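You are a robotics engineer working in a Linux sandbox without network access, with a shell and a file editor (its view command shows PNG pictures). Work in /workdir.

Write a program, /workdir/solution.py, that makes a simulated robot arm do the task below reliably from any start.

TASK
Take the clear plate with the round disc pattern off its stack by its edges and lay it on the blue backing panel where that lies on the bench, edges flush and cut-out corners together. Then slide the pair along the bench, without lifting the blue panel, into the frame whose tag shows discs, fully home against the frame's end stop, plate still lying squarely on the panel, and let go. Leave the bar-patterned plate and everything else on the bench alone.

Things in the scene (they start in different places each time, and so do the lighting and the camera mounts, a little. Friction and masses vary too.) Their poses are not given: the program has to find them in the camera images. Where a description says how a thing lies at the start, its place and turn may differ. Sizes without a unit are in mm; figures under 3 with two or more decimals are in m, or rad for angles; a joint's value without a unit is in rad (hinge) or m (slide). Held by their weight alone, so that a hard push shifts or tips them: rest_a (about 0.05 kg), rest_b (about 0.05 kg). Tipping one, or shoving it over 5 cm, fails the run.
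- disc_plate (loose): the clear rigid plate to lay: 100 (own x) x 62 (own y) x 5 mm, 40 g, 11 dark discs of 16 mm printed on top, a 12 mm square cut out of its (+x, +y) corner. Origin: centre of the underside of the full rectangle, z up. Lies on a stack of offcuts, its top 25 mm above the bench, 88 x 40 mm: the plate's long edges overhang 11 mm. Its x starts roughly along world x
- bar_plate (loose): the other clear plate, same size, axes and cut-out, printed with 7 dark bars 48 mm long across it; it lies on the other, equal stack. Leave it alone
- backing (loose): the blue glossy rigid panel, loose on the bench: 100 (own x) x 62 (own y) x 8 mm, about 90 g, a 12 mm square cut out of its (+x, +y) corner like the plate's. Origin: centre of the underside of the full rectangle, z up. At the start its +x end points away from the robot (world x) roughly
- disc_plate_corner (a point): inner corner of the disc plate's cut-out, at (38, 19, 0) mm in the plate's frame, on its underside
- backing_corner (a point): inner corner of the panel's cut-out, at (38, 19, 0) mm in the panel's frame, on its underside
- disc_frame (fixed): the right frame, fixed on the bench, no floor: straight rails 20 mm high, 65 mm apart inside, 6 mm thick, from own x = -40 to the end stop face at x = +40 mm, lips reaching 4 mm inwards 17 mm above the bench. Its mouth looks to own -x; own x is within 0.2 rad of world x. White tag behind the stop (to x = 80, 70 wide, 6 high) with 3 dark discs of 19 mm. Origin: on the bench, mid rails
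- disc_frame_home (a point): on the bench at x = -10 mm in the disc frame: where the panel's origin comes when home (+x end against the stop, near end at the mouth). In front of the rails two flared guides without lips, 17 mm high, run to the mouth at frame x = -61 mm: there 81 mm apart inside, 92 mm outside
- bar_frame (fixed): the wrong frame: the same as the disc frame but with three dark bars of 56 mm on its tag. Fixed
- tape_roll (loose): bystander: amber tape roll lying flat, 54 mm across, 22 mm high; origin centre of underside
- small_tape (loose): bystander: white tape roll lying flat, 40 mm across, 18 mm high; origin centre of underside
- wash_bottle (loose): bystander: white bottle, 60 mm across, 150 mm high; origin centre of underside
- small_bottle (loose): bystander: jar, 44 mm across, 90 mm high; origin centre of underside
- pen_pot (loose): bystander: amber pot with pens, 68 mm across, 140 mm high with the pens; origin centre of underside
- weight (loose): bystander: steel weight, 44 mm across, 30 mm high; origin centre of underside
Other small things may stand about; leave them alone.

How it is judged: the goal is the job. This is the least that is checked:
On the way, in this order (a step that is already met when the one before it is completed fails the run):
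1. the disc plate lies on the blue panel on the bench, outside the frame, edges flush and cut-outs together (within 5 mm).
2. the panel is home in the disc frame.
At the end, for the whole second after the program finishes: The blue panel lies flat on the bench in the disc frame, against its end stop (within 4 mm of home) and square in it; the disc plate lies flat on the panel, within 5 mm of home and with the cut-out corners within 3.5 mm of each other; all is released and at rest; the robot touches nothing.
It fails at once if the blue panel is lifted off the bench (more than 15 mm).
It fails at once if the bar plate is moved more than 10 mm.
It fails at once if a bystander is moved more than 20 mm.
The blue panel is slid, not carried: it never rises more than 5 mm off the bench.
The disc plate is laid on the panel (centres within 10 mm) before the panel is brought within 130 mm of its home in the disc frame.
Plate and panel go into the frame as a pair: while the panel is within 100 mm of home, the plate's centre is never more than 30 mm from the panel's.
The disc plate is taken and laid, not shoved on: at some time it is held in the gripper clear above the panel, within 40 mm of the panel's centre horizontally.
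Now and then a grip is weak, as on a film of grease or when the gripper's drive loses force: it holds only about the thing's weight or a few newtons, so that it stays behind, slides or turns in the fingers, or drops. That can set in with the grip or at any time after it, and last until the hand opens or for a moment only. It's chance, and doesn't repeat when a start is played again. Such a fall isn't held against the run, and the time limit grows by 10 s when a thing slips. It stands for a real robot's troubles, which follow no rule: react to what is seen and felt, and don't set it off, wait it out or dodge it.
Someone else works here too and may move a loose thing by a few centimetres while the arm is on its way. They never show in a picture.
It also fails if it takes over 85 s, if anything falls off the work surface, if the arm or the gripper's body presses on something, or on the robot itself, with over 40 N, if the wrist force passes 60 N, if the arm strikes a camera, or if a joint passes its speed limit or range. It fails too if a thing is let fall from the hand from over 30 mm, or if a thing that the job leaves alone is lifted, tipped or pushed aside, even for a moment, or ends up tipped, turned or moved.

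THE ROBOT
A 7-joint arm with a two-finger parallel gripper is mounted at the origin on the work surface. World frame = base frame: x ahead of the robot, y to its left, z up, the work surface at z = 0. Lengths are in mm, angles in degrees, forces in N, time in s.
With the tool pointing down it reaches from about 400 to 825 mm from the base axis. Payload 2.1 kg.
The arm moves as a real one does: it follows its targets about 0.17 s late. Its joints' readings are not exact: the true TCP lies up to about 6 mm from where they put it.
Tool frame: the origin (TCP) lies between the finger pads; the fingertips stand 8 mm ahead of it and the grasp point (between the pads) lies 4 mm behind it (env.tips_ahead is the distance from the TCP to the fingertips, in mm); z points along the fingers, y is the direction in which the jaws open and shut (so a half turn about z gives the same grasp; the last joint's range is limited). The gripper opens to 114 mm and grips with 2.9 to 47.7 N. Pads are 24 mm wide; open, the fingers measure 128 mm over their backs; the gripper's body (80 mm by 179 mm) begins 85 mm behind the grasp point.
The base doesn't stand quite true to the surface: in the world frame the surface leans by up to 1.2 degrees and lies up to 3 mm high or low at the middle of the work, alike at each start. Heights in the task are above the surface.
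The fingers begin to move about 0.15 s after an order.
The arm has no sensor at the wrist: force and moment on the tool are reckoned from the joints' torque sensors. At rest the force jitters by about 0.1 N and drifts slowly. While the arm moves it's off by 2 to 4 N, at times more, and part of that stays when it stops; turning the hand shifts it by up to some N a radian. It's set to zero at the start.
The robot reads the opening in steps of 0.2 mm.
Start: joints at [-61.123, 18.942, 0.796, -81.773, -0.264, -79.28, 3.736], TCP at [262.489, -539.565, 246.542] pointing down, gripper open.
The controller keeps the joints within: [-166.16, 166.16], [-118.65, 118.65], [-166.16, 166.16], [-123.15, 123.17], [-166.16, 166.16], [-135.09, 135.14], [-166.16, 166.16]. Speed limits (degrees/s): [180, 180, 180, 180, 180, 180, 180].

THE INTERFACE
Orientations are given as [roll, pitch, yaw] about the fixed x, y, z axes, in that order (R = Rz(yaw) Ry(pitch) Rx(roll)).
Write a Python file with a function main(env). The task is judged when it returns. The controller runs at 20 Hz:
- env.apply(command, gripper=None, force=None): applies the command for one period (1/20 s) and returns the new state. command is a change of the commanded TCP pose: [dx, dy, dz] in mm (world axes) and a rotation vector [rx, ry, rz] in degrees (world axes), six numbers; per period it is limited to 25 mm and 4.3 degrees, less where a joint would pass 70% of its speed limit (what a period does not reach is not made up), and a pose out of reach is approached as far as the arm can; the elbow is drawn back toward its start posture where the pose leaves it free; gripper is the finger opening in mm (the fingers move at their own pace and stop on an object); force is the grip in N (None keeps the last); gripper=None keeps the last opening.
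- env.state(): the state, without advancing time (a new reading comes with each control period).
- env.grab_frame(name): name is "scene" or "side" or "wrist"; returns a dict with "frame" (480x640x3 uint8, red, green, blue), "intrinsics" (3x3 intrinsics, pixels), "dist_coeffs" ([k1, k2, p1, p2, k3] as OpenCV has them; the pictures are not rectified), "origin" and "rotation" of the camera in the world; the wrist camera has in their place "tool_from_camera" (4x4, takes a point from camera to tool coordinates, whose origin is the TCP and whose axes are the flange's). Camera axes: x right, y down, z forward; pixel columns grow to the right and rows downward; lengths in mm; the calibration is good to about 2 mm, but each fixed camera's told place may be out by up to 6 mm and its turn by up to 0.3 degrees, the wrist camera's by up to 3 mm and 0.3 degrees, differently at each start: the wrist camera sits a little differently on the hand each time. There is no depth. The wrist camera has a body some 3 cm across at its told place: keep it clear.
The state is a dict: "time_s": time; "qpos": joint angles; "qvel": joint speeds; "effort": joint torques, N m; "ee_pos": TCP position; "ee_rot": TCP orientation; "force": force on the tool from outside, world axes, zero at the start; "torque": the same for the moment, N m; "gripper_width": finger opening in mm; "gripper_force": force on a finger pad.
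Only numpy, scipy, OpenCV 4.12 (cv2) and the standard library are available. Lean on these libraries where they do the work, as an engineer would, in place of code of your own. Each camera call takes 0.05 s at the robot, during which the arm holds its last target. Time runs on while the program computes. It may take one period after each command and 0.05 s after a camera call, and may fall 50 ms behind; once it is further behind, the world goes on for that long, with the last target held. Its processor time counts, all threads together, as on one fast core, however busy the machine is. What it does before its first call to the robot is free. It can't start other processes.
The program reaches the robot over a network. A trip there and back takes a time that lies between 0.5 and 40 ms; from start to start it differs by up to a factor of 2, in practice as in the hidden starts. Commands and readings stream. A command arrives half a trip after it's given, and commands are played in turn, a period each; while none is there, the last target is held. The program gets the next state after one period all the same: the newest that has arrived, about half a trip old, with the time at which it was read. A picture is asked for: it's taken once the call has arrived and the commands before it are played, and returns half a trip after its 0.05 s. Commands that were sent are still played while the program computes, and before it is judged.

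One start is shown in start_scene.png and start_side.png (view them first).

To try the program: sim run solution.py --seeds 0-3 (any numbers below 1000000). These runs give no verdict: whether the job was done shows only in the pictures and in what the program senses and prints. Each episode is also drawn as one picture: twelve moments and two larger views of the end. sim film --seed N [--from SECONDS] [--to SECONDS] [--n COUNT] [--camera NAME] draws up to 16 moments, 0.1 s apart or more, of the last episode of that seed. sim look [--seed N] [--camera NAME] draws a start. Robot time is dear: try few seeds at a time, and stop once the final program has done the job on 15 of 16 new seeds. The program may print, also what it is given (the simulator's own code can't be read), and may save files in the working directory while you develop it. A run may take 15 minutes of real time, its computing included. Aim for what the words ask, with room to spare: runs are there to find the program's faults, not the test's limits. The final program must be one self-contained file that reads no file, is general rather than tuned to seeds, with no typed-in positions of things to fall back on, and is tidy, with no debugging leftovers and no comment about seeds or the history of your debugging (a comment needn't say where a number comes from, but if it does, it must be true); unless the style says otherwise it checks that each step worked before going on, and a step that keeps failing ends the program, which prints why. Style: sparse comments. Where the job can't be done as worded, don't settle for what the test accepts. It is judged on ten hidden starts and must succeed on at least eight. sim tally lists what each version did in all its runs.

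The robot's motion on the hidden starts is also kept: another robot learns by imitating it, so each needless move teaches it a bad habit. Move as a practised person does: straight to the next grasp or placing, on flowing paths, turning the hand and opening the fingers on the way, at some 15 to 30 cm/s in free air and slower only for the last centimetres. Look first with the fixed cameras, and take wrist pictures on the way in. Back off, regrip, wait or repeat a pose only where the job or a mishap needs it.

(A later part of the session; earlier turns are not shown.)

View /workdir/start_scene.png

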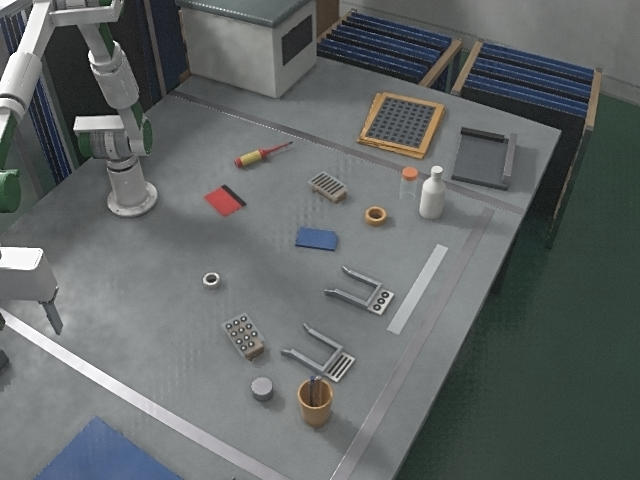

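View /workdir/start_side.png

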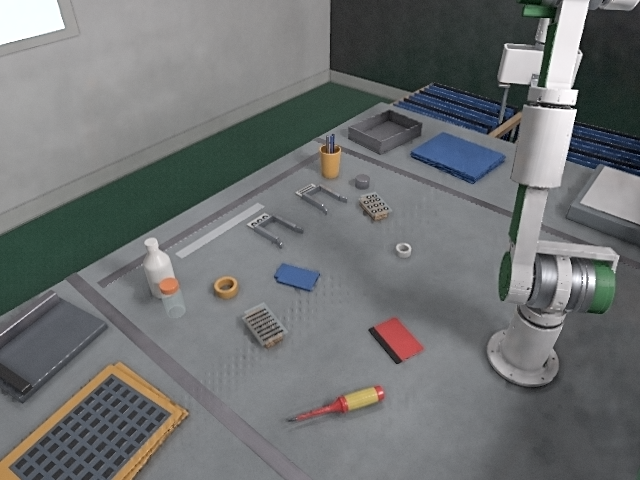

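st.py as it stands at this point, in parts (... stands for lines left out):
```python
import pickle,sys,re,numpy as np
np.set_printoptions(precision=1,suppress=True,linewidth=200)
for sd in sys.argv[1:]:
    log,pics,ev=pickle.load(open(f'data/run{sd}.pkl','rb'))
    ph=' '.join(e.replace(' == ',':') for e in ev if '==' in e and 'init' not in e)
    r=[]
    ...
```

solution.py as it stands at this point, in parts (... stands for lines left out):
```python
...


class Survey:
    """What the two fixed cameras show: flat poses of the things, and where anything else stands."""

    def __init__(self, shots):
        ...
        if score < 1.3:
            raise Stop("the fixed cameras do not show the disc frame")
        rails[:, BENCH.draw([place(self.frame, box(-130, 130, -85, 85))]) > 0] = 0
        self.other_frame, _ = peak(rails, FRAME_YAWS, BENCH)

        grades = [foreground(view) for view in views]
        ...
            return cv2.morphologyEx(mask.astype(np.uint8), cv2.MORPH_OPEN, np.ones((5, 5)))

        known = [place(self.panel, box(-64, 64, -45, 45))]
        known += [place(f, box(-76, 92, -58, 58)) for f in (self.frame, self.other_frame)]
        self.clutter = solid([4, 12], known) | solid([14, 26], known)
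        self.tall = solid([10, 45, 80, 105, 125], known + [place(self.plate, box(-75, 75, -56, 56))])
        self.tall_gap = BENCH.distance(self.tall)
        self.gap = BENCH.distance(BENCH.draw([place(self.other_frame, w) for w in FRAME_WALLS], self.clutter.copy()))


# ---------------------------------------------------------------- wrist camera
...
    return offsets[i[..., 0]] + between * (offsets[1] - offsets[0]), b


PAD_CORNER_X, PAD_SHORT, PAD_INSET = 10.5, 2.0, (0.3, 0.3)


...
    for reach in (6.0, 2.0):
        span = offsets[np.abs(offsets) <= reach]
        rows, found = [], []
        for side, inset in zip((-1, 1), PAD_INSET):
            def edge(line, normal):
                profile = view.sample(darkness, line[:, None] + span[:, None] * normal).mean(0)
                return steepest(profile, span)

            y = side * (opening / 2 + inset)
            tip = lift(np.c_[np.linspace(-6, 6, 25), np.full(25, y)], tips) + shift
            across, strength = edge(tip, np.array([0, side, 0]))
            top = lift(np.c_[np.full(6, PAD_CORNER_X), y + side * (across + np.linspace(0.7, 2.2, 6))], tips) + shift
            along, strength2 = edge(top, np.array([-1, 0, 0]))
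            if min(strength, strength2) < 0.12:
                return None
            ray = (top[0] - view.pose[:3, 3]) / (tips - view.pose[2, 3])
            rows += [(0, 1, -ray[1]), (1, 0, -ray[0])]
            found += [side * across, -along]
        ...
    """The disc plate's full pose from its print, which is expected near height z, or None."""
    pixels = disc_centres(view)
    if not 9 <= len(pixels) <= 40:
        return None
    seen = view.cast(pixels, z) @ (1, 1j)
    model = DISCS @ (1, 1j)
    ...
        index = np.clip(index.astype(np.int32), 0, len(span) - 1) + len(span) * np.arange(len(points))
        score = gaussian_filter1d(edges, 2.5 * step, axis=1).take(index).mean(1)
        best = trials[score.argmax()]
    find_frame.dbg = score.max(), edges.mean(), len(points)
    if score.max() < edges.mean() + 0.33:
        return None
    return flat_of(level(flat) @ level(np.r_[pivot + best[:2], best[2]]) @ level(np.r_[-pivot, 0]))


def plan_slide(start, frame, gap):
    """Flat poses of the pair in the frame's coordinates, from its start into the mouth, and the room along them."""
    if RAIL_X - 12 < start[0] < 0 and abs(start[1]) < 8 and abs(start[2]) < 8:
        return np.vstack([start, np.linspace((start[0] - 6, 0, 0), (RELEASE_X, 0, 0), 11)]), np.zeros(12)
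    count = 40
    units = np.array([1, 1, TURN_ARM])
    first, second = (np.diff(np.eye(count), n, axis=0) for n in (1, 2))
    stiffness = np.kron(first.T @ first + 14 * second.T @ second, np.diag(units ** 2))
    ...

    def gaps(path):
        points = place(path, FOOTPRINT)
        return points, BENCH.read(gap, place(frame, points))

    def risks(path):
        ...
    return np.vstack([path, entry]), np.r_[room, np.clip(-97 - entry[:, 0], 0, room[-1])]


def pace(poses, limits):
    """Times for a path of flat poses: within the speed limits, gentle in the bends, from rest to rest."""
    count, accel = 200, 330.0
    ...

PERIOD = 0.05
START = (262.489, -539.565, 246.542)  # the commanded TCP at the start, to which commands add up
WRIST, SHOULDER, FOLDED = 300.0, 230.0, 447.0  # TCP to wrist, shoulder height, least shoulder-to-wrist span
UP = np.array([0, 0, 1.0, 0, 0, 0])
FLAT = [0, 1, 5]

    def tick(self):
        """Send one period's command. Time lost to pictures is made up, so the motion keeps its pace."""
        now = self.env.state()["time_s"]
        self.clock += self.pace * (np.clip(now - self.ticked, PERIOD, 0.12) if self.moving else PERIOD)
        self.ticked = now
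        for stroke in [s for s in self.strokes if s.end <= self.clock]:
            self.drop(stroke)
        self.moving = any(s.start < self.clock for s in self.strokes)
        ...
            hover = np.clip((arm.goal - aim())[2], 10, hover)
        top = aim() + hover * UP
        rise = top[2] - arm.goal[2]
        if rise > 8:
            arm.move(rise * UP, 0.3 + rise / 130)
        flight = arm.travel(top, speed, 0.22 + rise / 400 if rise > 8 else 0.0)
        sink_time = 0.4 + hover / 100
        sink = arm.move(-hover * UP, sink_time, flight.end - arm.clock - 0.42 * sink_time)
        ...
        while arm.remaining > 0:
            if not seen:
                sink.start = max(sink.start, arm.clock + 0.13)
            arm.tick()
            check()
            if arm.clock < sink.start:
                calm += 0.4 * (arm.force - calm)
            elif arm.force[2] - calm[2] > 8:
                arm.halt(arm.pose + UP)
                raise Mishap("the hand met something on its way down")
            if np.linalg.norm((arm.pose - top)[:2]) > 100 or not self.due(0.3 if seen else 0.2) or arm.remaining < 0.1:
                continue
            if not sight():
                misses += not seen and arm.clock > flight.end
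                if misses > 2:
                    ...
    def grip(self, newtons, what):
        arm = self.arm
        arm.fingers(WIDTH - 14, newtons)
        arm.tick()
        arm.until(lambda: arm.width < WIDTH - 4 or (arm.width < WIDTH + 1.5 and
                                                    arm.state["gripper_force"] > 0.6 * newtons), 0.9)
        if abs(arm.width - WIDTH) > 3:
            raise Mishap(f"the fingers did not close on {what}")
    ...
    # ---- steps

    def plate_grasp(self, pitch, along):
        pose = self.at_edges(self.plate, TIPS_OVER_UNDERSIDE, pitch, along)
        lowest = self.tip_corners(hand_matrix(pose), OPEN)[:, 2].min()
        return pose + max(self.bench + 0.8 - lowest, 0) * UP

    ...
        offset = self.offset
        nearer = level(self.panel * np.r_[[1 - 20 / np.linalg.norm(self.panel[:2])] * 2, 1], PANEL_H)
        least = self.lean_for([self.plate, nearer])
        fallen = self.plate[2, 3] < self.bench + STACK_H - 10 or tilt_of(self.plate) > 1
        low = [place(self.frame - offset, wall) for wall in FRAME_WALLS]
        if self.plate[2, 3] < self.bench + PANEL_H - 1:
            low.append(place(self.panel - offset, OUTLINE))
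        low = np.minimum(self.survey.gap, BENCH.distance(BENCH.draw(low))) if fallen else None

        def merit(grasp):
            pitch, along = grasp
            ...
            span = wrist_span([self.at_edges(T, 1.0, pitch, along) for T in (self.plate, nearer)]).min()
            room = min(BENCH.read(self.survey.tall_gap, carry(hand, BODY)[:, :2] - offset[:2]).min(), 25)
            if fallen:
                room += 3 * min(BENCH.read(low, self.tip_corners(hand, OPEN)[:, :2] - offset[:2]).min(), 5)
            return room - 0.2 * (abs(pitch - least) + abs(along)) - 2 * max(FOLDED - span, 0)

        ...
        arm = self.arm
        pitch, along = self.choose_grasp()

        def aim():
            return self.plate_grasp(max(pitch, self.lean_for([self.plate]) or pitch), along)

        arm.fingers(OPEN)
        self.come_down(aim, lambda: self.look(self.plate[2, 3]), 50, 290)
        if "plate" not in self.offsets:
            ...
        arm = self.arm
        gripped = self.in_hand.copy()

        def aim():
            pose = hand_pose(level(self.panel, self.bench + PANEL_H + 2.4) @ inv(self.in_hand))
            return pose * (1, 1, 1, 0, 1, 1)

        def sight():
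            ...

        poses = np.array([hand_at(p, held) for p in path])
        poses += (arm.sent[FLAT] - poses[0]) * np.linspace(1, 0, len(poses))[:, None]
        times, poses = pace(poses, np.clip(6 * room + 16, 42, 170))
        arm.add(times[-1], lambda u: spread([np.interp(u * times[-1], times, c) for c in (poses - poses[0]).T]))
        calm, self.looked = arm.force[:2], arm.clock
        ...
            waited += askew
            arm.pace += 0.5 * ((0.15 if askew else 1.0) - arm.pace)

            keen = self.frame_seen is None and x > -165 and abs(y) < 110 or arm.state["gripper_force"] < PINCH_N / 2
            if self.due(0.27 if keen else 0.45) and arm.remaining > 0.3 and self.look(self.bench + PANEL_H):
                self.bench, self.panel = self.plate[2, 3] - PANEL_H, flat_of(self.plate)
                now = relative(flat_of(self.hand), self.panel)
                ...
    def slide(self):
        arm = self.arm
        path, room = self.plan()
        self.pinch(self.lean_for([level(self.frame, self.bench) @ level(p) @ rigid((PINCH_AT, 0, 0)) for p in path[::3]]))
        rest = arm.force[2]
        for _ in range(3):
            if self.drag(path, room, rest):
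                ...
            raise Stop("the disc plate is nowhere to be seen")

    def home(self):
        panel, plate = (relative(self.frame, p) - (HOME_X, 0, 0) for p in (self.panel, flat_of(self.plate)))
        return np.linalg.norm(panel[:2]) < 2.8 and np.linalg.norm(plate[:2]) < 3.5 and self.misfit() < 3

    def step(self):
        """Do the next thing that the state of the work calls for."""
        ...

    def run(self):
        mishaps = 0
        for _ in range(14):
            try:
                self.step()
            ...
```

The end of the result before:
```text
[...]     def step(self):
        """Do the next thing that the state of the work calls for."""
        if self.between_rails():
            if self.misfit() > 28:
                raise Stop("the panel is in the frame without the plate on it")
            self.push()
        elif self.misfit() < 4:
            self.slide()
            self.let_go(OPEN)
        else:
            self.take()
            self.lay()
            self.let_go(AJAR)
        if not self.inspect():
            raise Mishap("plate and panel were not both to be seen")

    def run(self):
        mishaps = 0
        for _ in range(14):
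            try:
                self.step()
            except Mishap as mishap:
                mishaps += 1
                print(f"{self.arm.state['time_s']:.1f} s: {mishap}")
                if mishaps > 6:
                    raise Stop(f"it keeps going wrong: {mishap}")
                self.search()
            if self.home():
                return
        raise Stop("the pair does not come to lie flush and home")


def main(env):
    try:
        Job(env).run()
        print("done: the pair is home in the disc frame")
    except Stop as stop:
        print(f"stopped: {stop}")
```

```bash
cd /workdir; python3 - <<'E'
s=''.join(open(f'part{i}.py').read() for i in (1,2,3,4))
def R(a,b,n=1):
    global s
    assert s.count(a)>=1,a
    s=s.replace(a,b)
R("    find_frame.dbg = score.max(), edges.mean(), len(points)\n","")
R("PAD_CORNER_X, PAD_SHORT, PAD_INSET = 10.5, 2.0, (0.3, 0.3)","PAD_CORNER_X, PAD_SHORT, PAD_INSET = 10.5, 2.0, 0.3  # where a pad's visible corner lies on its finger")
R("for side, inset in zip((-1, 1), PAD_INSET):","for side in (-1, 1):"); R("opening / 2 + inset","opening / 2 + PAD_INSET")
R("""        self.clutter = solid([4, 12], known) | solid([14, 26], known)
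        self.tall = solid([10, 45, 80, 105, 125], known + [place(self.plate, box(-75, 75, -56, 56))])
        self.tall_gap = BENCH.distance(self.tall)
        self.gap = BENCH.distance(BENCH.draw([place(self.other_frame, w) for w in FRAME_WALLS], self.clutter.copy()))
""","""        clutter = solid([4, 12], known) | solid([14, 26], known)
        self.gap = BENCH.distance(BENCH.draw([place(other_frame, wall) for wall in FRAME_WALLS], clutter))
        known.append(place(self.plate, box(-75, 75, -56, 56)))
        self.tall_gap = BENCH.distance(solid([10, 45, 80, 105, 125], known))
""")
R("self.other_frame","other_frame")
R("flat poses of the things, and where anything else stands.","flat poses of the things, and maps of the distance to anything else.")
R("def pace(poses","def schedule(poses"); R("times, poses = pace(","times, poses = schedule(")
R("WRIST, SHOULDER, FOLDED = 300.0, 230.0, 447.0  # TCP to wrist, shoulder height, least shoulder-to-wrist span",
  "WRIST, SHOULDER, FOLDED = 300.0, 230.0, 447.0  # rough arm model: TCP to wrist, shoulder height, least span\nDEADLINE = 82.0")
R("""        now = self.env.state()["time_s"]
""","""        now = self.env.state()["time_s"]
        if now > DEADLINE:
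            raise Stop("time has run out")
""")
R("""        turn = Rotation.from_euler("xyz", target[3:], degrees=True) * \\
            Rotation.from_euler("xyz", self.sent[3:], degrees=True).inv()
""","""        turn = Rotation.from_matrix((hand_matrix(target) @ inv(hand_matrix(self.sent)))[:3, :3])
""")
R("""            if np.linalg.norm((arm.pose - top)[:2]) > 100 or not self.due(0.3 if seen else 0.2) or arm.remaining < 0.1:
                continue
""","""            closing_in = arm.clock > lifted and np.linalg.norm((arm.pose - top)[:2]) < 100 and arm.remaining > 0.1
            if not (closing_in and self.due(0.3 if seen else 0.2)):
                continue
""")
R("""        if rise > 8:
            arm.move(rise * UP, 0.3 + rise / 130)
""","""        lifted = arm.move(rise * UP, 0.3 + rise / 130).end if rise > 8 else arm.clock
""")
R("""        arm.tick()
        arm.until(lambda: arm.width < WIDTH - 4 or (arm.width < WIDTH + 1.5 and
                                                    arm.state["gripper_force"] > 0.6 * newtons), 0.9)
""","""        arm.tick()
        arm.until(lambda: arm.width < WIDTH + 1.5, 0.9)
        arm.until(lambda: arm.state["gripper_force"] > 0.6 * newtons, 0.09)
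""")
R("""        pose = self.at_edges(self.plate, TIPS_OVER_UNDERSIDE, pitch, along)
""","""        on_panel = abs(self.plate[2, 3] - self.bench - PANEL_H) < 3
        pose = self.at_edges(self.plate, TIPS_OVER_UNDERSIDE + 0.8 * on_panel, pitch, along)
""")
R("""        fallen = self.plate[2, 3] < self.bench + STACK_H - 10 or tilt_of(self.plate) > 1
        low = [place(self.frame - offset, wall) for wall in FRAME_WALLS]
        if self.plate[2, 3] < self.bench + PANEL_H - 1:
            low.append(place(self.panel - offset, OUTLINE))
        low = np.minimum(self.survey.gap, BENCH.distance(BENCH.draw(low))) if fallen else None
""","""        height = self.plate[2, 3] - self.bench
        fallen = height < STACK_H - 10 or tilt_of(self.plate) > 1
        if fallen:
            shapes = [place(self.frame - offset, wall) for wall in FRAME_WALLS]
            shapes += [place(self.panel - offset, OUTLINE)] if height < PANEL_H - 2 else []
            gap = np.minimum(self.survey.gap, BENCH.distance(BENCH.draw(shapes)))
""")
R("BENCH.read(low, ","BENCH.read(gap, ")
R("""        def aim():
            return self.plate_grasp(max(pitch, self.lean_for([self.plate]) or pitch), along)
""","""        def aim():
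            needed = self.lean_for([self.plate])
            return self.plate_grasp(max(pitch, needed) if needed else pitch, along)
""")
R("""        self.pinch(self.lean_for([level(self.frame, self.bench) @ level(p) @ rigid((PINCH_AT, 0, 0)) for p in path[::3]]))
""","""        frame, grasp = level(self.frame, self.bench), rigid((PINCH_AT, 0, 0))
        self.pinch(self.lean_for([frame @ level(pair) @ grasp for pair in path[::3]]))
""")
R("""        panel, plate = (relative(self.frame, p) - (HOME_X, 0, 0) for p in (self.panel, flat_of(self.plate)))
        return np.linalg.norm(panel[:2]) < 2.8 and np.linalg.norm(plate[:2]) < 3.5 and self.misfit() < 3
""","""        poses = [relative(self.frame, p) for p in (self.panel, flat_of(self.plate))]
        return all(-2.2 < x - HOME_X < 4 and abs(y) < 3 for x, y, _ in poses) and self.misfit() < 3
""")
R("for _ in range(14):","for _ in range(12):")
R("""            keen = self.frame_seen is None and x > -165 and abs(y) < 110 or arm.state["gripper_force"] < PINCH_N / 2
""","""            keen = (self.frame_seen is None and x > -165 and abs(y) < 110) or arm.state["gripper_force"] < PINCH_N / 2
""")
R('''into the mouth, and the room along them."""
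''','''into the mouth, and the room along them.

    The path is an elastic band that obstacles push aside, tried from several first guesses.
    """
''')
R("""        return None
    points, normals = points[shown]""","""        return None
    points, normals = points[shown]""") if False else None
open('solution.py','w').write(s)
E
mkdir -p old; mv part?.py old/; python3 -c "import solution"; awk 'length>120{print FILENAME": "FNR}' solution.py; wc -l solution.py; grep -n "dbg\|seed\|print" solution.py
python3 - <<'E'
import pickle,numpy as np,cv2
I=[]
for sd in (28,35,25,18,14,13,5,8,11,15,3,1):
    P=pickle.load(open(f'data/run{sd}.pkl','rb'))[1]; a,b=P[0][1]['frame'],P[-2][1]['frame']
    g=lambda x:cv2.GaussianBlur(cv2.cvtColor(x,cv2.COLOR_RGB2GRAY),(0,0),.8)
    o=np.dstack([g(a),g(b),g(a)])[130:460,130:500]; o=cv2.resize(o,None,fx=1.3,fy=1.3); cv2.putText(o,str(sd),(5,20),0,.7,(0,255,255),2); I.append(o)
cv2.imwrite('m.png',np.vstack([np.hstack(I[i:i+4]) for i in (0,4,8)]))
E
sed -n 1,480p solution.py
```

View /workdir/m.png

```text
1241 solution.py
386:    """The disc plate's full pose from its print, which is expected near height z, or None."""
1039:            self.bench = self.plate[2, 3] - PANEL_H  # the print gives the better height
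1227:                print(f"{self.arm.state['time_s']:.1f} s: {mishap}")
1239:        print("done: the pair is home in the disc frame")
1241:        print(f"stopped: {stop}")
"""Lay the disc plate on the blue panel, then slide the pair home into the disc frame.

Lengths are in mm, angles in degrees. A flat pose is (x, y, yaw), a hand pose is
(x, y, z, roll, pitch, yaw) with roll counted from pointing straight down.
"""
import cv2
import numpy as np
from scipy.ndimage import gaussian_filter1d, map_coordinates
from scipy.linalg import block_diag
from scipy.spatial.transform import Rotation

cv2.setNumThreads(1)

# Things, each in its own frame
OUTLINE = np.array([(-50, -31), (50, -31), (50, 19), (38, 19), (38, 31), (-50, 31)], float)
DISCS = np.array([(x, y) for x in (-36, -12, 12, 32) for y in (-18.6, 0, 18.6)][:-1])
PLATE_H, PANEL_H, STACK_H = 5.0, 8.0, 25.0
PRINT_H = PLATE_H + 0.4
RAIL_H, GUIDE_H, TAG_H = 20.0, 17.0, 6.0
HOME_X = -10.0
GUIDE = np.array([(-40, 32.5), (-61, 40.5), (-59, 46), (-38, 38.1)])


class Mishap(Exception):
    """A step did not work; it may be tried again."""


class Stop(Exception):
    """The job cannot go on."""


# ---------------------------------------------------------------- geometry

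def box(x0, x1, y0, y1):
    return np.array([(x0, y0), (x1, y0), (x1, y1), (x0, y1)], float)


def circle(x, y, r):
    a = np.linspace(0, 2 * np.pi, 24, endpoint=False)
    return np.c_[x + r * np.cos(a), y + r * np.sin(a)]


def both_sides(shape):
    return [shape, shape * (1, -1)]


def place(flat, points):
    """Points of a thing's own plane, in the frame its flat pose is given in."""
    flat = np.asarray(flat, float)
    points = np.asarray(points, float)
    a = np.radians(flat[..., 2, None])
    x, y = points[..., 0], points[..., 1]
    return np.stack([flat[..., 0, None] + np.cos(a) * x - np.sin(a) * y,
                     flat[..., 1, None] + np.sin(a) * x + np.cos(a) * y], -1)


def lift(points, z):
    return np.concatenate([points, np.broadcast_to(z, points.shape[:-1])[..., None]], -1)


def rigid(xyz=(0, 0, 0), rpy=(0, 0, 0)):
    T = np.eye(4)
    T[:3, :3] = Rotation.from_euler("xyz", rpy, degrees=True).as_matrix()
    T[:3, 3] = xyz
    return T


def level(flat, z=0.0):
    return rigid((flat[0], flat[1], z), (0, 0, flat[2]))


def flat_of(T):
    return np.array([T[0, 3], T[1, 3], np.degrees(np.arctan2(T[1, 0], T[0, 0]))])


def relative(base, flat):
    return flat_of(inv(level(base)) @ level(flat))


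def tilt_of(T):
    return np.degrees(np.arccos(np.clip(T[2, 2], -1, 1)))


def carry(T, points):
    return points @ T[:3, :3].T + T[:3, 3]


inv = np.linalg.inv
DOWN = rigid(rpy=(180, 0, 0))


def hand_matrix(pose):
    return rigid(pose[:3], pose[3:]) @ DOWN


def hand_pose(T):
    return np.r_[T[:3, 3], Rotation.from_matrix((T @ DOWN)[:3, :3]).as_euler("xyz", degrees=True)]


FRAME_WALLS = both_sides(box(-40, 46, 32.5, 38.5)) + both_sides(GUIDE) + [box(40, 80, -35, 35)]


class Grid:
    """A top-down raster: rows run along y, columns along x."""

    def __init__(self, x0, x1, y0, y1, step):
        self.corner, self.step = np.array([x0, y0], float), step
        self.xy = np.stack(np.meshgrid(np.arange(x0, x1 + 1e-6, step), np.arange(y0, y1 + 1e-6, step)), -1)
        self.shape = self.xy.shape[:2]

    def cell(self, xy):
        return (np.asarray(xy) - self.corner) / self.step

    def draw(self, shapes, image=None, value=255):
        image = np.zeros(self.shape, np.uint8) if image is None else image
        for shape in shapes:
            cv2.fillPoly(image, [np.round(self.cell(shape) * 16).astype(np.int32)], value, shift=4)
        return image

    def read(self, image, xy):
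        c = self.cell(xy)
        return map_coordinates(image, [c[..., 1], c[..., 0]], order=1, mode="nearest")

    def distance(self, mask):
        """Signed distance to the marked cells."""
        out, inside = (cv2.distanceTransform(m.astype(np.uint8), cv2.DIST_L2, 5) for m in (mask == 0, mask > 0))
        return np.minimum(out - inside + np.where(mask > 0, 1, 0), 500).astype(np.float32) * self.step


def remap(image, pixels):
    return cv2.remap(image, pixels.astype(np.float32), None, cv2.INTER_LINEAR, borderMode=cv2.BORDER_REPLICATE)


class View:
    """A picture and the pose of the camera that took it."""

    def __init__(self, shot, pose=None):
        self.rgb = shot["frame"]
        self.K, self.dist = np.array(shot["intrinsics"], float), np.array(shot["dist_coeffs"], float)
        self.pose = rigid(shot["origin"], shot["rotation"]) if pose is None else pose
        self.gray = cv2.cvtColor(self.rgb, cv2.COLOR_RGB2GRAY).astype(np.float32)

    def blueness(self):
        red, _, blue = cv2.split(self.rgb.astype(np.float32))
        return (blue - red) / (blue + red + 20)

    def project(self, points):
        p = (points - self.pose[:3, 3]) @ self.pose[:3, :3]
        depth = np.maximum(p[..., 2], 1.0)
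        x, y = p[..., 0] / depth, p[..., 1] / depth
        r2 = np.minimum(x * x + y * y, 1.0)
        k1, k2, p1, p2, k3 = self.dist
        g = 1 + r2 * (k1 + r2 * (k2 + r2 * k3))
        u = x * g + 2 * p1 * x * y + p2 * (r2 + 2 * x * x)
        v = y * g + 2 * p2 * x * y + p1 * (r2 + 2 * y * y)
        return np.stack([u * self.K[0, 0] + self.K[0, 2], v * self.K[1, 1] + self.K[1, 2]], -1)

    def cast(self, pixels, z):
        """Where the pixels' rays meet the height z."""
        rays = cv2.undistortPoints(pixels.reshape(-1, 1, 2).astype(float), self.K, self.dist)[:, 0]
        rays = lift(rays, 1.0) @ self.pose[:3, :3].T
        return self.pose[:2, 3] + rays[:, :2] * ((z - self.pose[2, 3]) / rays[:, 2:])

    def sees(self, points, margin=4):
        uv = self.project(points)
        return np.all((uv > margin) & (uv < np.array(self.gray.shape[::-1]) - margin), -1)

    def sample(self, image, points):
        return remap(image, self.project(points))

    def top_down(self, image, grid, z):
        """The picture as it falls on the grid at height z."""
        rows, cols = grid.shape
        k = 8
        x, y = (grid.corner[i] + grid.step * (k * np.arange(-1, n // k + 2) + (k - 1) / 2)
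                for i, n in enumerate((cols, rows)))
        pixels = self.project(lift(np.stack(np.meshgrid(x, y), -1), z)).astype(np.float32)
        return remap(image, cv2.resize(pixels, None, fx=k, fy=k)[k:k + rows, k:k + cols])


# ---------------------------------------------------------------- fixed cameras

BENCH = Grid(230, 890, -530, 500, 2.0)


def band(image, fine, coarse):
    return cv2.GaussianBlur(image, (0, 0), fine) - cv2.GaussianBlur(image, (0, 0), coarse)


class Pattern:
    """A top-down drawing, kept at a range of headings for template matching."""

    def __init__(self, layers, half, yaws, bandpass=None):
        fine = Grid(-half[0], half[0], -half[1], half[1], BENCH.step / 4)
        self.yaws, self.images = np.array(yaws, float), []
        for yaw in yaws:
            image = np.full(fine.shape, 128, np.uint8)
            for shapes, value in layers:
                fine.draw([place((0, 0, yaw), s) for s in shapes], image, value)
            image = cv2.GaussianBlur(image.astype(np.float32), (0, 0), 2.5)[::4, ::4]
            image = band(image, *bandpass) if bandpass else image - image.mean()
            self.images.append(image / np.linalg.norm(image))

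    def scores(self, image, floor):
        """Correlation per heading and cell; contrast below `floor` counts as noise."""
        size = self.images[0].shape[::-1]
        variance = cv2.blur(image * image, size) - cv2.blur(image, size) ** 2
        norm = np.sqrt((np.maximum(variance, 0) + floor ** 2) * size[0] * size[1])
        padded = cv2.copyMakeBorder(image, *[size[1] // 2] * 2, *[size[0] // 2] * 2, cv2.BORDER_REPLICATE)
        return np.array([cv2.matchTemplate(padded, t, cv2.TM_CCORR) for t in self.images]) / norm


def rings(centres, outer, inner):
    return [([circle(x, y, outer) for x, y in centres], 40), ([circle(x, y, inner) for x, y in centres], 200)]


FINE = (0.6, 3.0)
FRAME_YAWS = np.arange(-12, 13, 3)
DISC_PLATE = Pattern(rings(DISCS, 8, 3.2), (52, 52), range(-64, 65, 8), FINE)
PANEL = Pattern([([OUTLINE], 255)], (72, 72), range(-64, 65, 8))
RAILS = Pattern([(both_sides(box(-40, 46, 28.5, 38.5)) + both_sides(GUIDE) + [box(40, 46, -38, 38)], 255)],
                (76, 60), FRAME_YAWS, FINE)
DISC_TAG = Pattern([([box(-15, 17, -35, 35)], 200)] + rings([(0, -21.2), (0, 0), (0, 21.2)], 9.5, 3.7),
                   (18, 36), FRAME_YAWS, FINE)
TAG_X = 63.0


def peak(scores, yaws, grid, near=None, radius=0.0):
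    """The best flat pose, between the cells too, and its score."""
    best = scores.max(0)
    if near is not None:
        best = np.where(np.abs(grid.xy - near[:2]).max(-1) <= radius, best, -9)
    row, col = np.unravel_index(best.argmax(), best.shape)
    turn = scores[:, row, col].argmax()

    def vertex(line, i):
        if not 0 < i < len(line) - 1:
            return 0.0
        a, b, c = line[i - 1:i + 2]
        return np.clip(0.5 * (a - c) / min(a - 2 * b + c, -1e-9), -0.5, 0.5)

    around = scores[:, max(row - 1, 0):row + 2, max(col - 1, 0):col + 2].max((1, 2))
    xy = grid.xy[row, col] + grid.step * np.array([vertex(scores[turn, row], col), vertex(scores[turn, :, col], row)])
    return np.r_[xy, yaws[turn] + vertex(around, turn) * (yaws[1] - yaws[0])], best[row, col]


def find_in_both(views, images, pattern, z, floor, name):
    """The pattern's flat pose and score in each fixed camera; these may disagree by a centimetre or two."""
    scores = [pattern.scores(view.top_down(image, BENCH, z), floor) for view, image in zip(views, images)]
    joint = sum(cv2.dilate(s.max(0), np.ones((13, 13))) + 0.1 * s.max(0) for s in scores)
    near = BENCH.xy.reshape(-1, 2)[joint.argmax()]
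    poses, quality = zip(*[peak(s, pattern.yaws, BENCH, near, 26) for s in scores])
    if max(quality) < 0.42:
        raise Stop(f"the fixed cameras do not show the {name}")
    return np.array(poses), np.array(quality)


def foreground(view):
    """How far each pixel stands out from the bench around it: 0 not, 100 faintly, 200 plainly."""
    lab = cv2.cvtColor(cv2.GaussianBlur(view.rgb, (3, 3), 0), cv2.COLOR_RGB2Lab)
    bench = cv2.resize(cv2.medianBlur(np.ascontiguousarray(lab[2::4, 2::4]), 21), lab.shape[1::-1])
    light, a, b = cv2.split(cv2.subtract(lab, bench, dtype=cv2.CV_32F))
    busy = cv2.morphologyEx(lab[..., 0], cv2.MORPH_GRADIENT, np.ones((3, 3)))
    contrast = np.max([cv2.magnitude(a, b) / 8, light / 20, light / -45, busy / np.float32(22)], 0)
    grades = np.zeros(contrast.shape, np.uint8)
    for limit, grade in ((0.6, 100), (1.0, 200)):
        mask = cv2.morphologyEx((contrast > limit).astype(np.uint8), cv2.MORPH_CLOSE, np.ones((3, 3)))
        grades[mask > 0] = grade
        for outline in cv2.findContours(mask, cv2.RETR_LIST, cv2.CHAIN_APPROX_SIMPLE)[0]:
            if cv2.contourArea(outline) < 700:
                cv2.fillPoly(grades, [outline], grade)
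    return grades


class Survey:
    """What the two fixed cameras show: flat poses of the things, and maps of the distance to anything else."""

    def __init__(self, shots):
        views = [View(shot) for shot in shots]
        logs = [np.log(view.gray + 10) for view in views]
        panels, panel_q = find_in_both(views, [v.blueness() for v in views], PANEL, PANEL_H / 2, 0.01, "blue panel")
        plates, plate_q = find_in_both(views, [band(log, 0.3, 3.0) for log in logs], DISC_PLATE,
                                       STACK_H + PLATE_H, 0.03, "disc plate")

        # Meet halfway between the cameras, trusting a thing less where glare spoils its match.
        trust = np.clip([(panel_q.min() - 0.8) / 0.15, (plate_q.min() - 0.35) / 0.2], [0.1, 0], 1) ** 2
        apart = np.average([panels[0] - panels[1], plates[0] - plates[1]], 0, trust) * (1, 1, 0)
        shifts = np.array([-apart / 2, apart / 2])
        for view, shift in zip(views, shifts):
            view.pose[:3, 3] += shift
        self.panel = np.average(panels + shifts, 0, np.exp(panel_q / 0.04))
        self.plate = np.average(plates + shifts, 0, np.exp(plate_q / 0.08))

        def scores(pattern, z):
            return sum(pattern.scores(band(v.top_down(log, BENCH, z), *FINE), 0.025) for v, log in zip(views, logs))

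        rails, tags = scores(RAILS, RAIL_H), scores(DISC_TAG, TAG_H)
        for i, yaw in enumerate(FRAME_YAWS):
            shift = level(np.r_[-place((0, 0, yaw), [(TAG_X / BENCH.step, 0)])[0], 0])[:2, [0, 1, 3]]
            tags[i] = cv2.warpAffine(tags[i], shift, BENCH.shape[::-1])
        self.frame, score = peak(rails + tags, FRAME_YAWS, BENCH)
        if score < 1.3:
            raise Stop("the fixed cameras do not show the disc frame")
        rails[:, BENCH.draw([place(self.frame, box(-130, 130, -85, 85))]) > 0] = 0
        other_frame, _ = peak(rails, FRAME_YAWS, BENCH)

        grades = [foreground(view) for view in views]

        def solid(heights, known):
            seen = [np.min([view.top_down(g, BENCH, z) for z in heights], 0) for view, g in zip(views, grades)]
            mask = (np.min(seen, 0) > 50) & (np.max(seen, 0) > 150) & (BENCH.draw(known) == 0)
            return cv2.morphologyEx(mask.astype(np.uint8), cv2.MORPH_OPEN, np.ones((5, 5)))

        known = [place(self.panel, box(-64, 64, -45, 45))]
        known += [place(f, box(-76, 92, -58, 58)) for f in (self.frame, other_frame)]
        clutter = solid([4, 12], known) | solid([14, 26], known)
        self.gap = BENCH.distance(BENCH.draw([place(other_frame, wall) for wall in FRAME_WALLS], clutter))
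        known.append(place(self.plate, box(-75, 75, -56, 56)))
        self.tall_gap = BENCH.distance(solid([10, 45, 80, 105, 125], known))


# ---------------------------------------------------------------- wrist camera

def steepest(profiles, offsets):
    """Place and size of the largest rise in each profile."""
    rise = np.gradient(gaussian_filter1d(profiles, 1.5, axis=-1, mode="nearest"), offsets, axis=-1)
    i = np.clip(rise.argmax(-1), 1, len(offsets) - 2)[..., None]
    a, b, c = (np.take_along_axis(rise, i + k, -1)[..., 0] for k in (-1, 0, 1))
    between = np.clip(0.5 * (a - c) / np.minimum(a - 2 * b + c, -1e-9), -0.5, 0.5)
    return offsets[i[..., 0]] + between * (offsets[1] - offsets[0]), b


PAD_CORNER_X, PAD_SHORT, PAD_INSET = 10.5, 2.0, 0.3  # where a pad's visible corner lies on its finger


def mount_error(shot, opening, tips):
    """How far the wrist camera sits from its told place, judged by the tips of the open pads, or None."""
    view = View(shot, np.array(shot["tool_from_camera"], float))
    green = view.rgb[..., 1].astype(np.float32)
    darkness = -np.log(view.gray + 10) + 3 * (green - view.rgb[..., 2]) / (green + 20)
    offsets = np.arange(-6, 6.01, 0.2)
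    shift = np.zeros(3)
    tips -= PAD_SHORT
    for reach in (6.0, 2.0):
        span = offsets[np.abs(offsets) <= reach]
        rows, found = [], []
        for side in (-1, 1):
            def edge(line, normal):
                profile = view.sample(darkness, line[:, None] + span[:, None] * normal).mean(0)
                return steepest(profile, span)

            y = side * (opening / 2 + PAD_INSET)
            tip = lift(np.c_[np.linspace(-6, 6, 25), np.full(25, y)], tips) + shift
            across, strength = edge(tip, np.array([0, side, 0]))
            top = lift(np.c_[np.full(6, PAD_CORNER_X), y + side * (across + np.linspace(0.7, 2.2, 6))], tips) + shift
            along, strength2 = edge(top, np.array([-1, 0, 0]))
            if min(strength, strength2) < 0.12:
                return None
            ray = (top[0] - view.pose[:3, 3]) / (tips - view.pose[2, 3])
            rows += [(0, 1, -ray[1]), (1, 0, -ray[0])]
            found += [side * across, -along]
        step = np.linalg.lstsq(np.array(rows), np.array(found), rcond=None)[0]
        misfit = np.abs(np.array(rows) @ step - found).max()
        shift += step
    return -shift if misfit < 0.7 and np.abs(shift).max() < 5.5 else None


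def disc_centres(view):
    """Pixels of the light dots that sit in dark rings."""
    gray = cv2.GaussianBlur(view.gray, (0, 0), 0.8)
    small = gray.astype(np.uint8)
    kernel = np.ones((19, 19), np.uint8)
    low, high = cv2.erode(small, kernel), cv2.dilate(small, kernel)
    light = (small > cv2.addWeighted(low, 0.5, high, 0.5, 0)) & (high - low > 22)
    _, _, stats, centres = cv2.connectedComponentsWithStats(light.astype(np.uint8), connectivity=4)
    w, h, area = stats[:, 2:].T
    keep = (area > 25) & (area < 450) & (area > 0.62 * w * h) & (w < 1.6 * h) & (h < 1.6 * w)
    centres, radius = centres[keep], np.sqrt(area[keep] / np.pi)
    if not len(centres):
        return centres
    ring = remap(gray, centres[:, None] + 1.7 * radius[:, None, None] * circle(0, 0, 1))
    return centres[ring.max(1) < 0.87 * remap(gray, centres[:, None])[:, 0]]


def find_plate(view, z):
    """The disc plate's full pose from its print, which is expected near height z, or None."""
    pixels = disc_centres(view)
    if not 9 <= len(pixels) <= 40:
        return None
    seen = view.cast(pixels, z) @ (1, 1j)
    model = DISCS @ (1, 1j)
    i, j = np.nonzero(np.abs(np.abs(seen[:, None] - seen) - 19) < 5)
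    m, n = np.nonzero(np.abs(model[:, None] - model + 18.6j) < 0.1)
    if not len(i):
        return None
    turn = ((seen[j] - seen[i])[:, None] / (model[n] - model[m]))[..., None]
    guesses = (seen[i, None, None] + turn * (model - model[m, None])).reshape(-1, len(model))
    guesses = guesses[turn.real.ravel() > -0.2]  # nine of the discs look the same after a half turn
    gaps = np.abs(guesses[..., None] - seen)
    points = lift(DISCS, PRINT_H)
    for best in np.argsort(np.minimum(gaps.min(-1), 9).sum(-1))[:3]:
        match, good = gaps[best].argmin(-1), gaps[best].min(-1) < 8
        if len(set(match[good])) < max(9, good.sum()):
            continue
        obj, img = points[good], pixels[match[good]]
        _, rvec, tvec = cv2.solvePnP(obj, img, view.K, view.dist, flags=cv2.SOLVEPNP_SQPNP)
        rvec, tvec = cv2.solvePnPRefineLM(obj, img, view.K, view.dist, rvec, tvec)
        T = rigid(tvec[:, 0])
        T[:3, :3] = cv2.Rodrigues(rvec)[0]
        T = view.pose @ T
        if np.abs(view.project(carry(T, obj)) - img).max() < 1.2:
            return T
    return None


def edge_samples(segments, spacing):
    """Points along the segments, and the normals to their right."""
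    points, normals = [], []
    for a, b in segments:
        length = np.linalg.norm(b - a)
        t = np.linspace(1.5, length - 1.5, max(2, int(length / spacing))) / length
        points.append(a + t[:, None] * (b - a))
        normals.append(np.tile((b - a)[::-1] * (1, -1) / length, (len(t), 1)))
    return np.concatenate(points), np.concatenate(normals)


def sides(shape):
    return list(zip(shape, np.roll(shape, -1, 0)))


PANEL_EDGE = edge_samples(sides(OUTLINE), 2.0)


def behind_discs(view, points, plate):
    camera = carry(inv(plate), view.pose[:3, 3])
    rays = carry(inv(plate), points) - camera
    hits = camera[:2] + rays[:, :2] * ((PRINT_H - camera[2]) / rays[:, 2:])
    return np.linalg.norm(hits[:, None] - DISCS, axis=-1).min(1) < 9


def fit_panel(view, blue, flat, z, plate, frame):
    flat = np.array(flat, float)
    for reach in (6.0, 3.0, 1.6, 1.6):
        xy, normal = place(flat, PANEL_EDGE[0]), place((0, 0, flat[2]), PANEL_EDGE[1])
        facing = np.sum((view.pose[:2, 3] - xy) * normal, 1)
        points = lift(xy, np.where(facing > 0, z, z + PANEL_H))
        offsets = np.linspace(-reach, reach, 25)
        inward, strength = steepest(view.sample(blue, points[:, None] - offsets[:, None] * lift(normal, 0.0)[:, None]),
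                                    offsets)
        usable = view.sees(points, 8)
        if plate is not None:
            usable &= ~behind_discs(view, points, plate)
        x, y = place(relative(frame, (0, 0, 0)), xy).T
        usable &= (strength > 0.012) & ~((np.abs(x) < 43) & (np.abs(np.abs(y) - 32) < 7))
        if usable.sum() < 30:
            return None
        arm = xy - flat[:2]
        J = np.c_[normal, np.radians(arm[:, 0] * normal[:, 1] - arm[:, 1] * normal[:, 0]),
                  facing / (view.pose[2, 3] - points[:, 2]) * -1]
        step = np.zeros(4)
        for scale in (reach, reach / 2, reach / 4):
            weight = usable / (1 + ((J @ step + inward) / scale) ** 2) ** 2
            step = np.linalg.solve((J.T * weight) @ J + 0.05 * np.eye(4), -(J.T * weight) @ inward)
        flat += step[:3]
        z += step[3]
    fits = usable & (np.abs(J @ step + inward) < 0.6)
    front, rear, left, right = (np.sum(fits & (PANEL_EDGE[1] @ n > 0.9)) for n in ((1, 0), (-1, 0), (0, 1), (0, -1)))
    return (flat, z) if fits.sum() > 0.6 * usable.sum() and front + rear >= 12 and min(left, right) >= 4 else None


def find_panel(view, flat, z, plate, frame):
    """The panel's flat pose and the bench height under it, searched around a guess, or None."""
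    blue = view.blueness()
    found = fit_panel(view, blue, flat, z, plate, frame)
    if found is None:
        around = Grid(flat[0] - 130, flat[0] + 130, flat[1] - 130, flat[1] + 130, BENCH.step)
        scores = PANEL.scores(view.top_down(blue, around, z + PANEL_H), 0.01)
        guess, score = peak(scores, PANEL.yaws, around)
        found = fit_panel(view, blue, guess, z, plate, frame) if score > 0.35 else None
    return found
```

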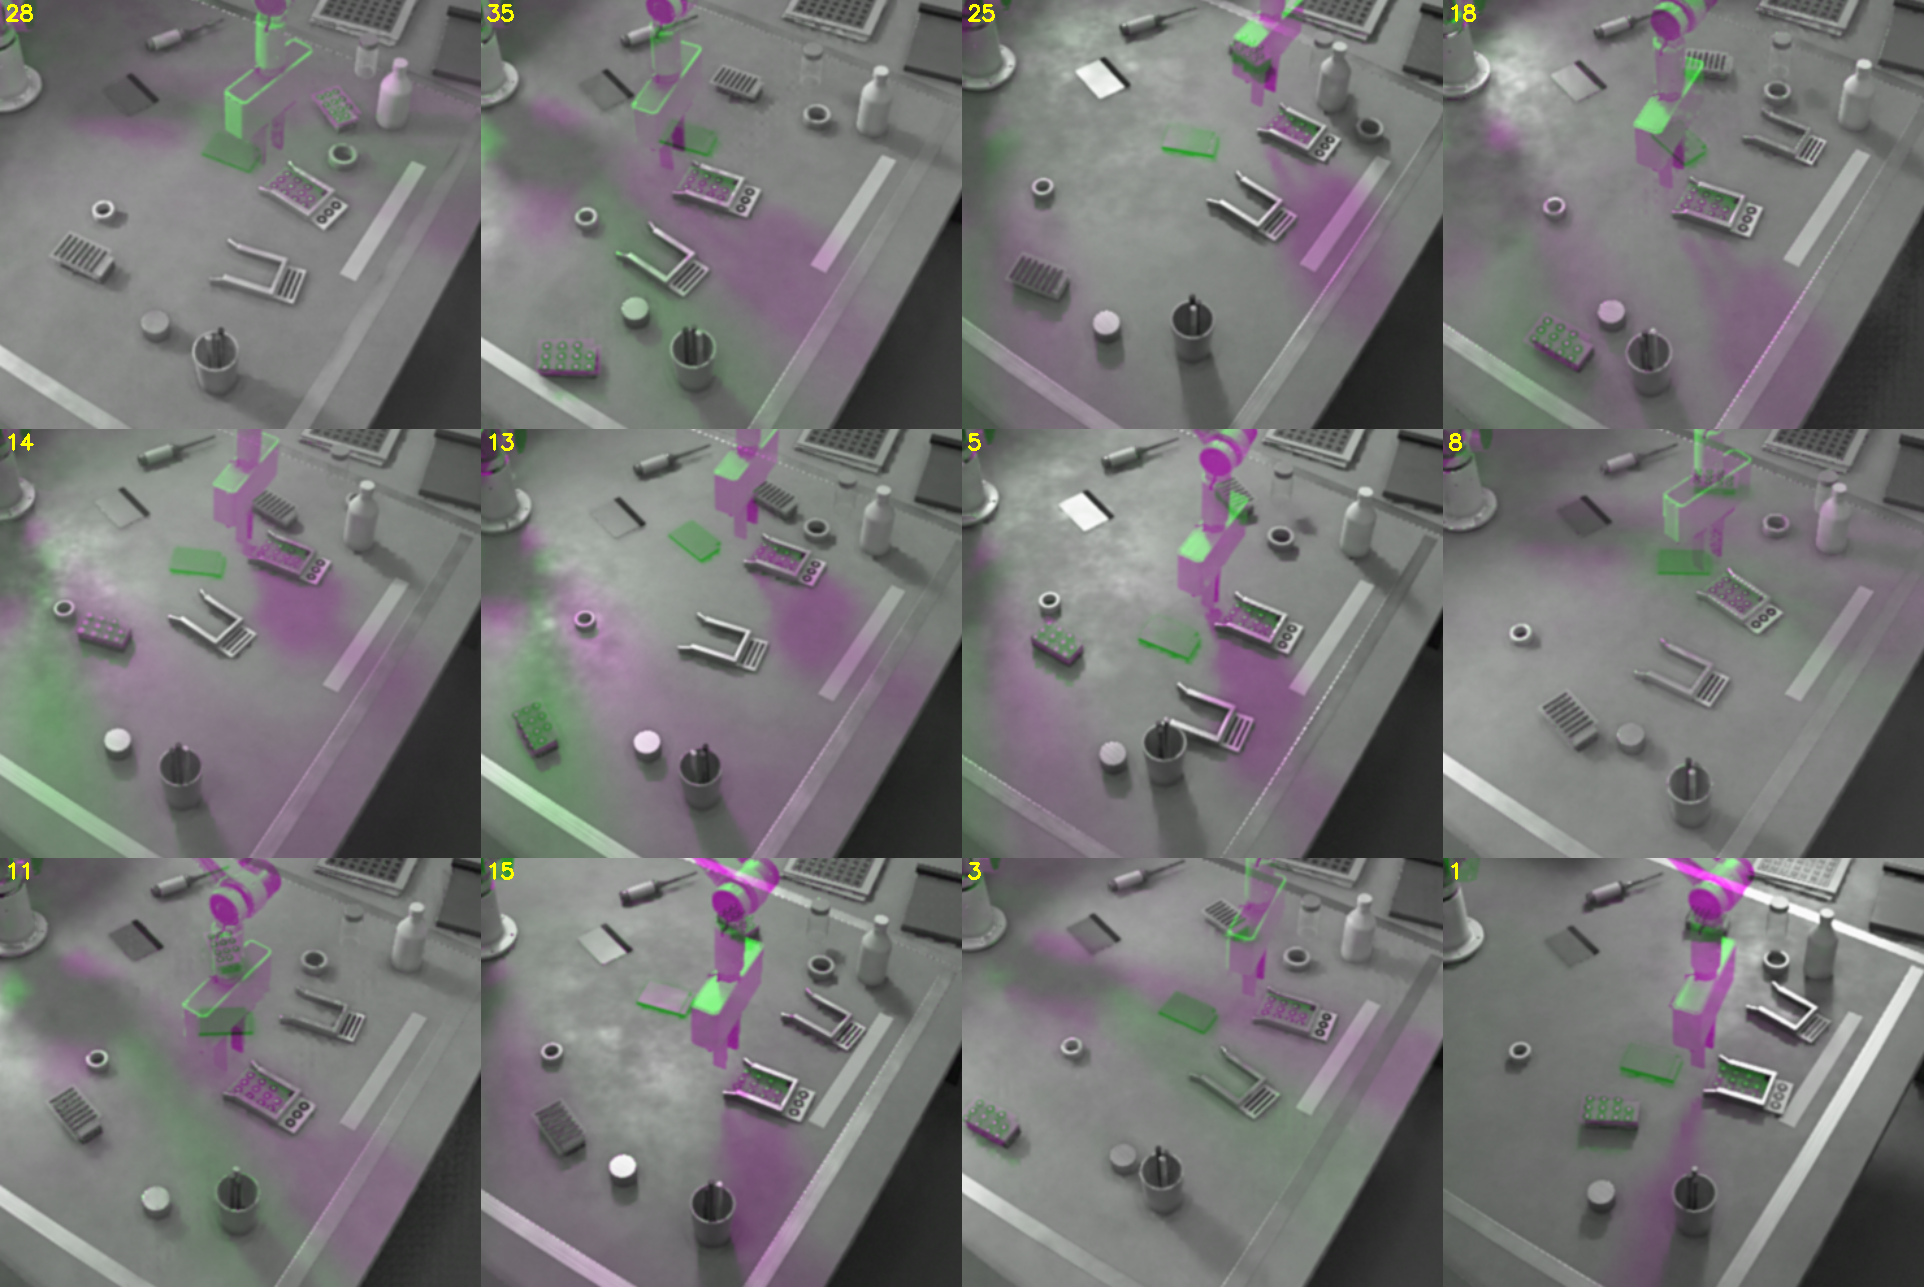

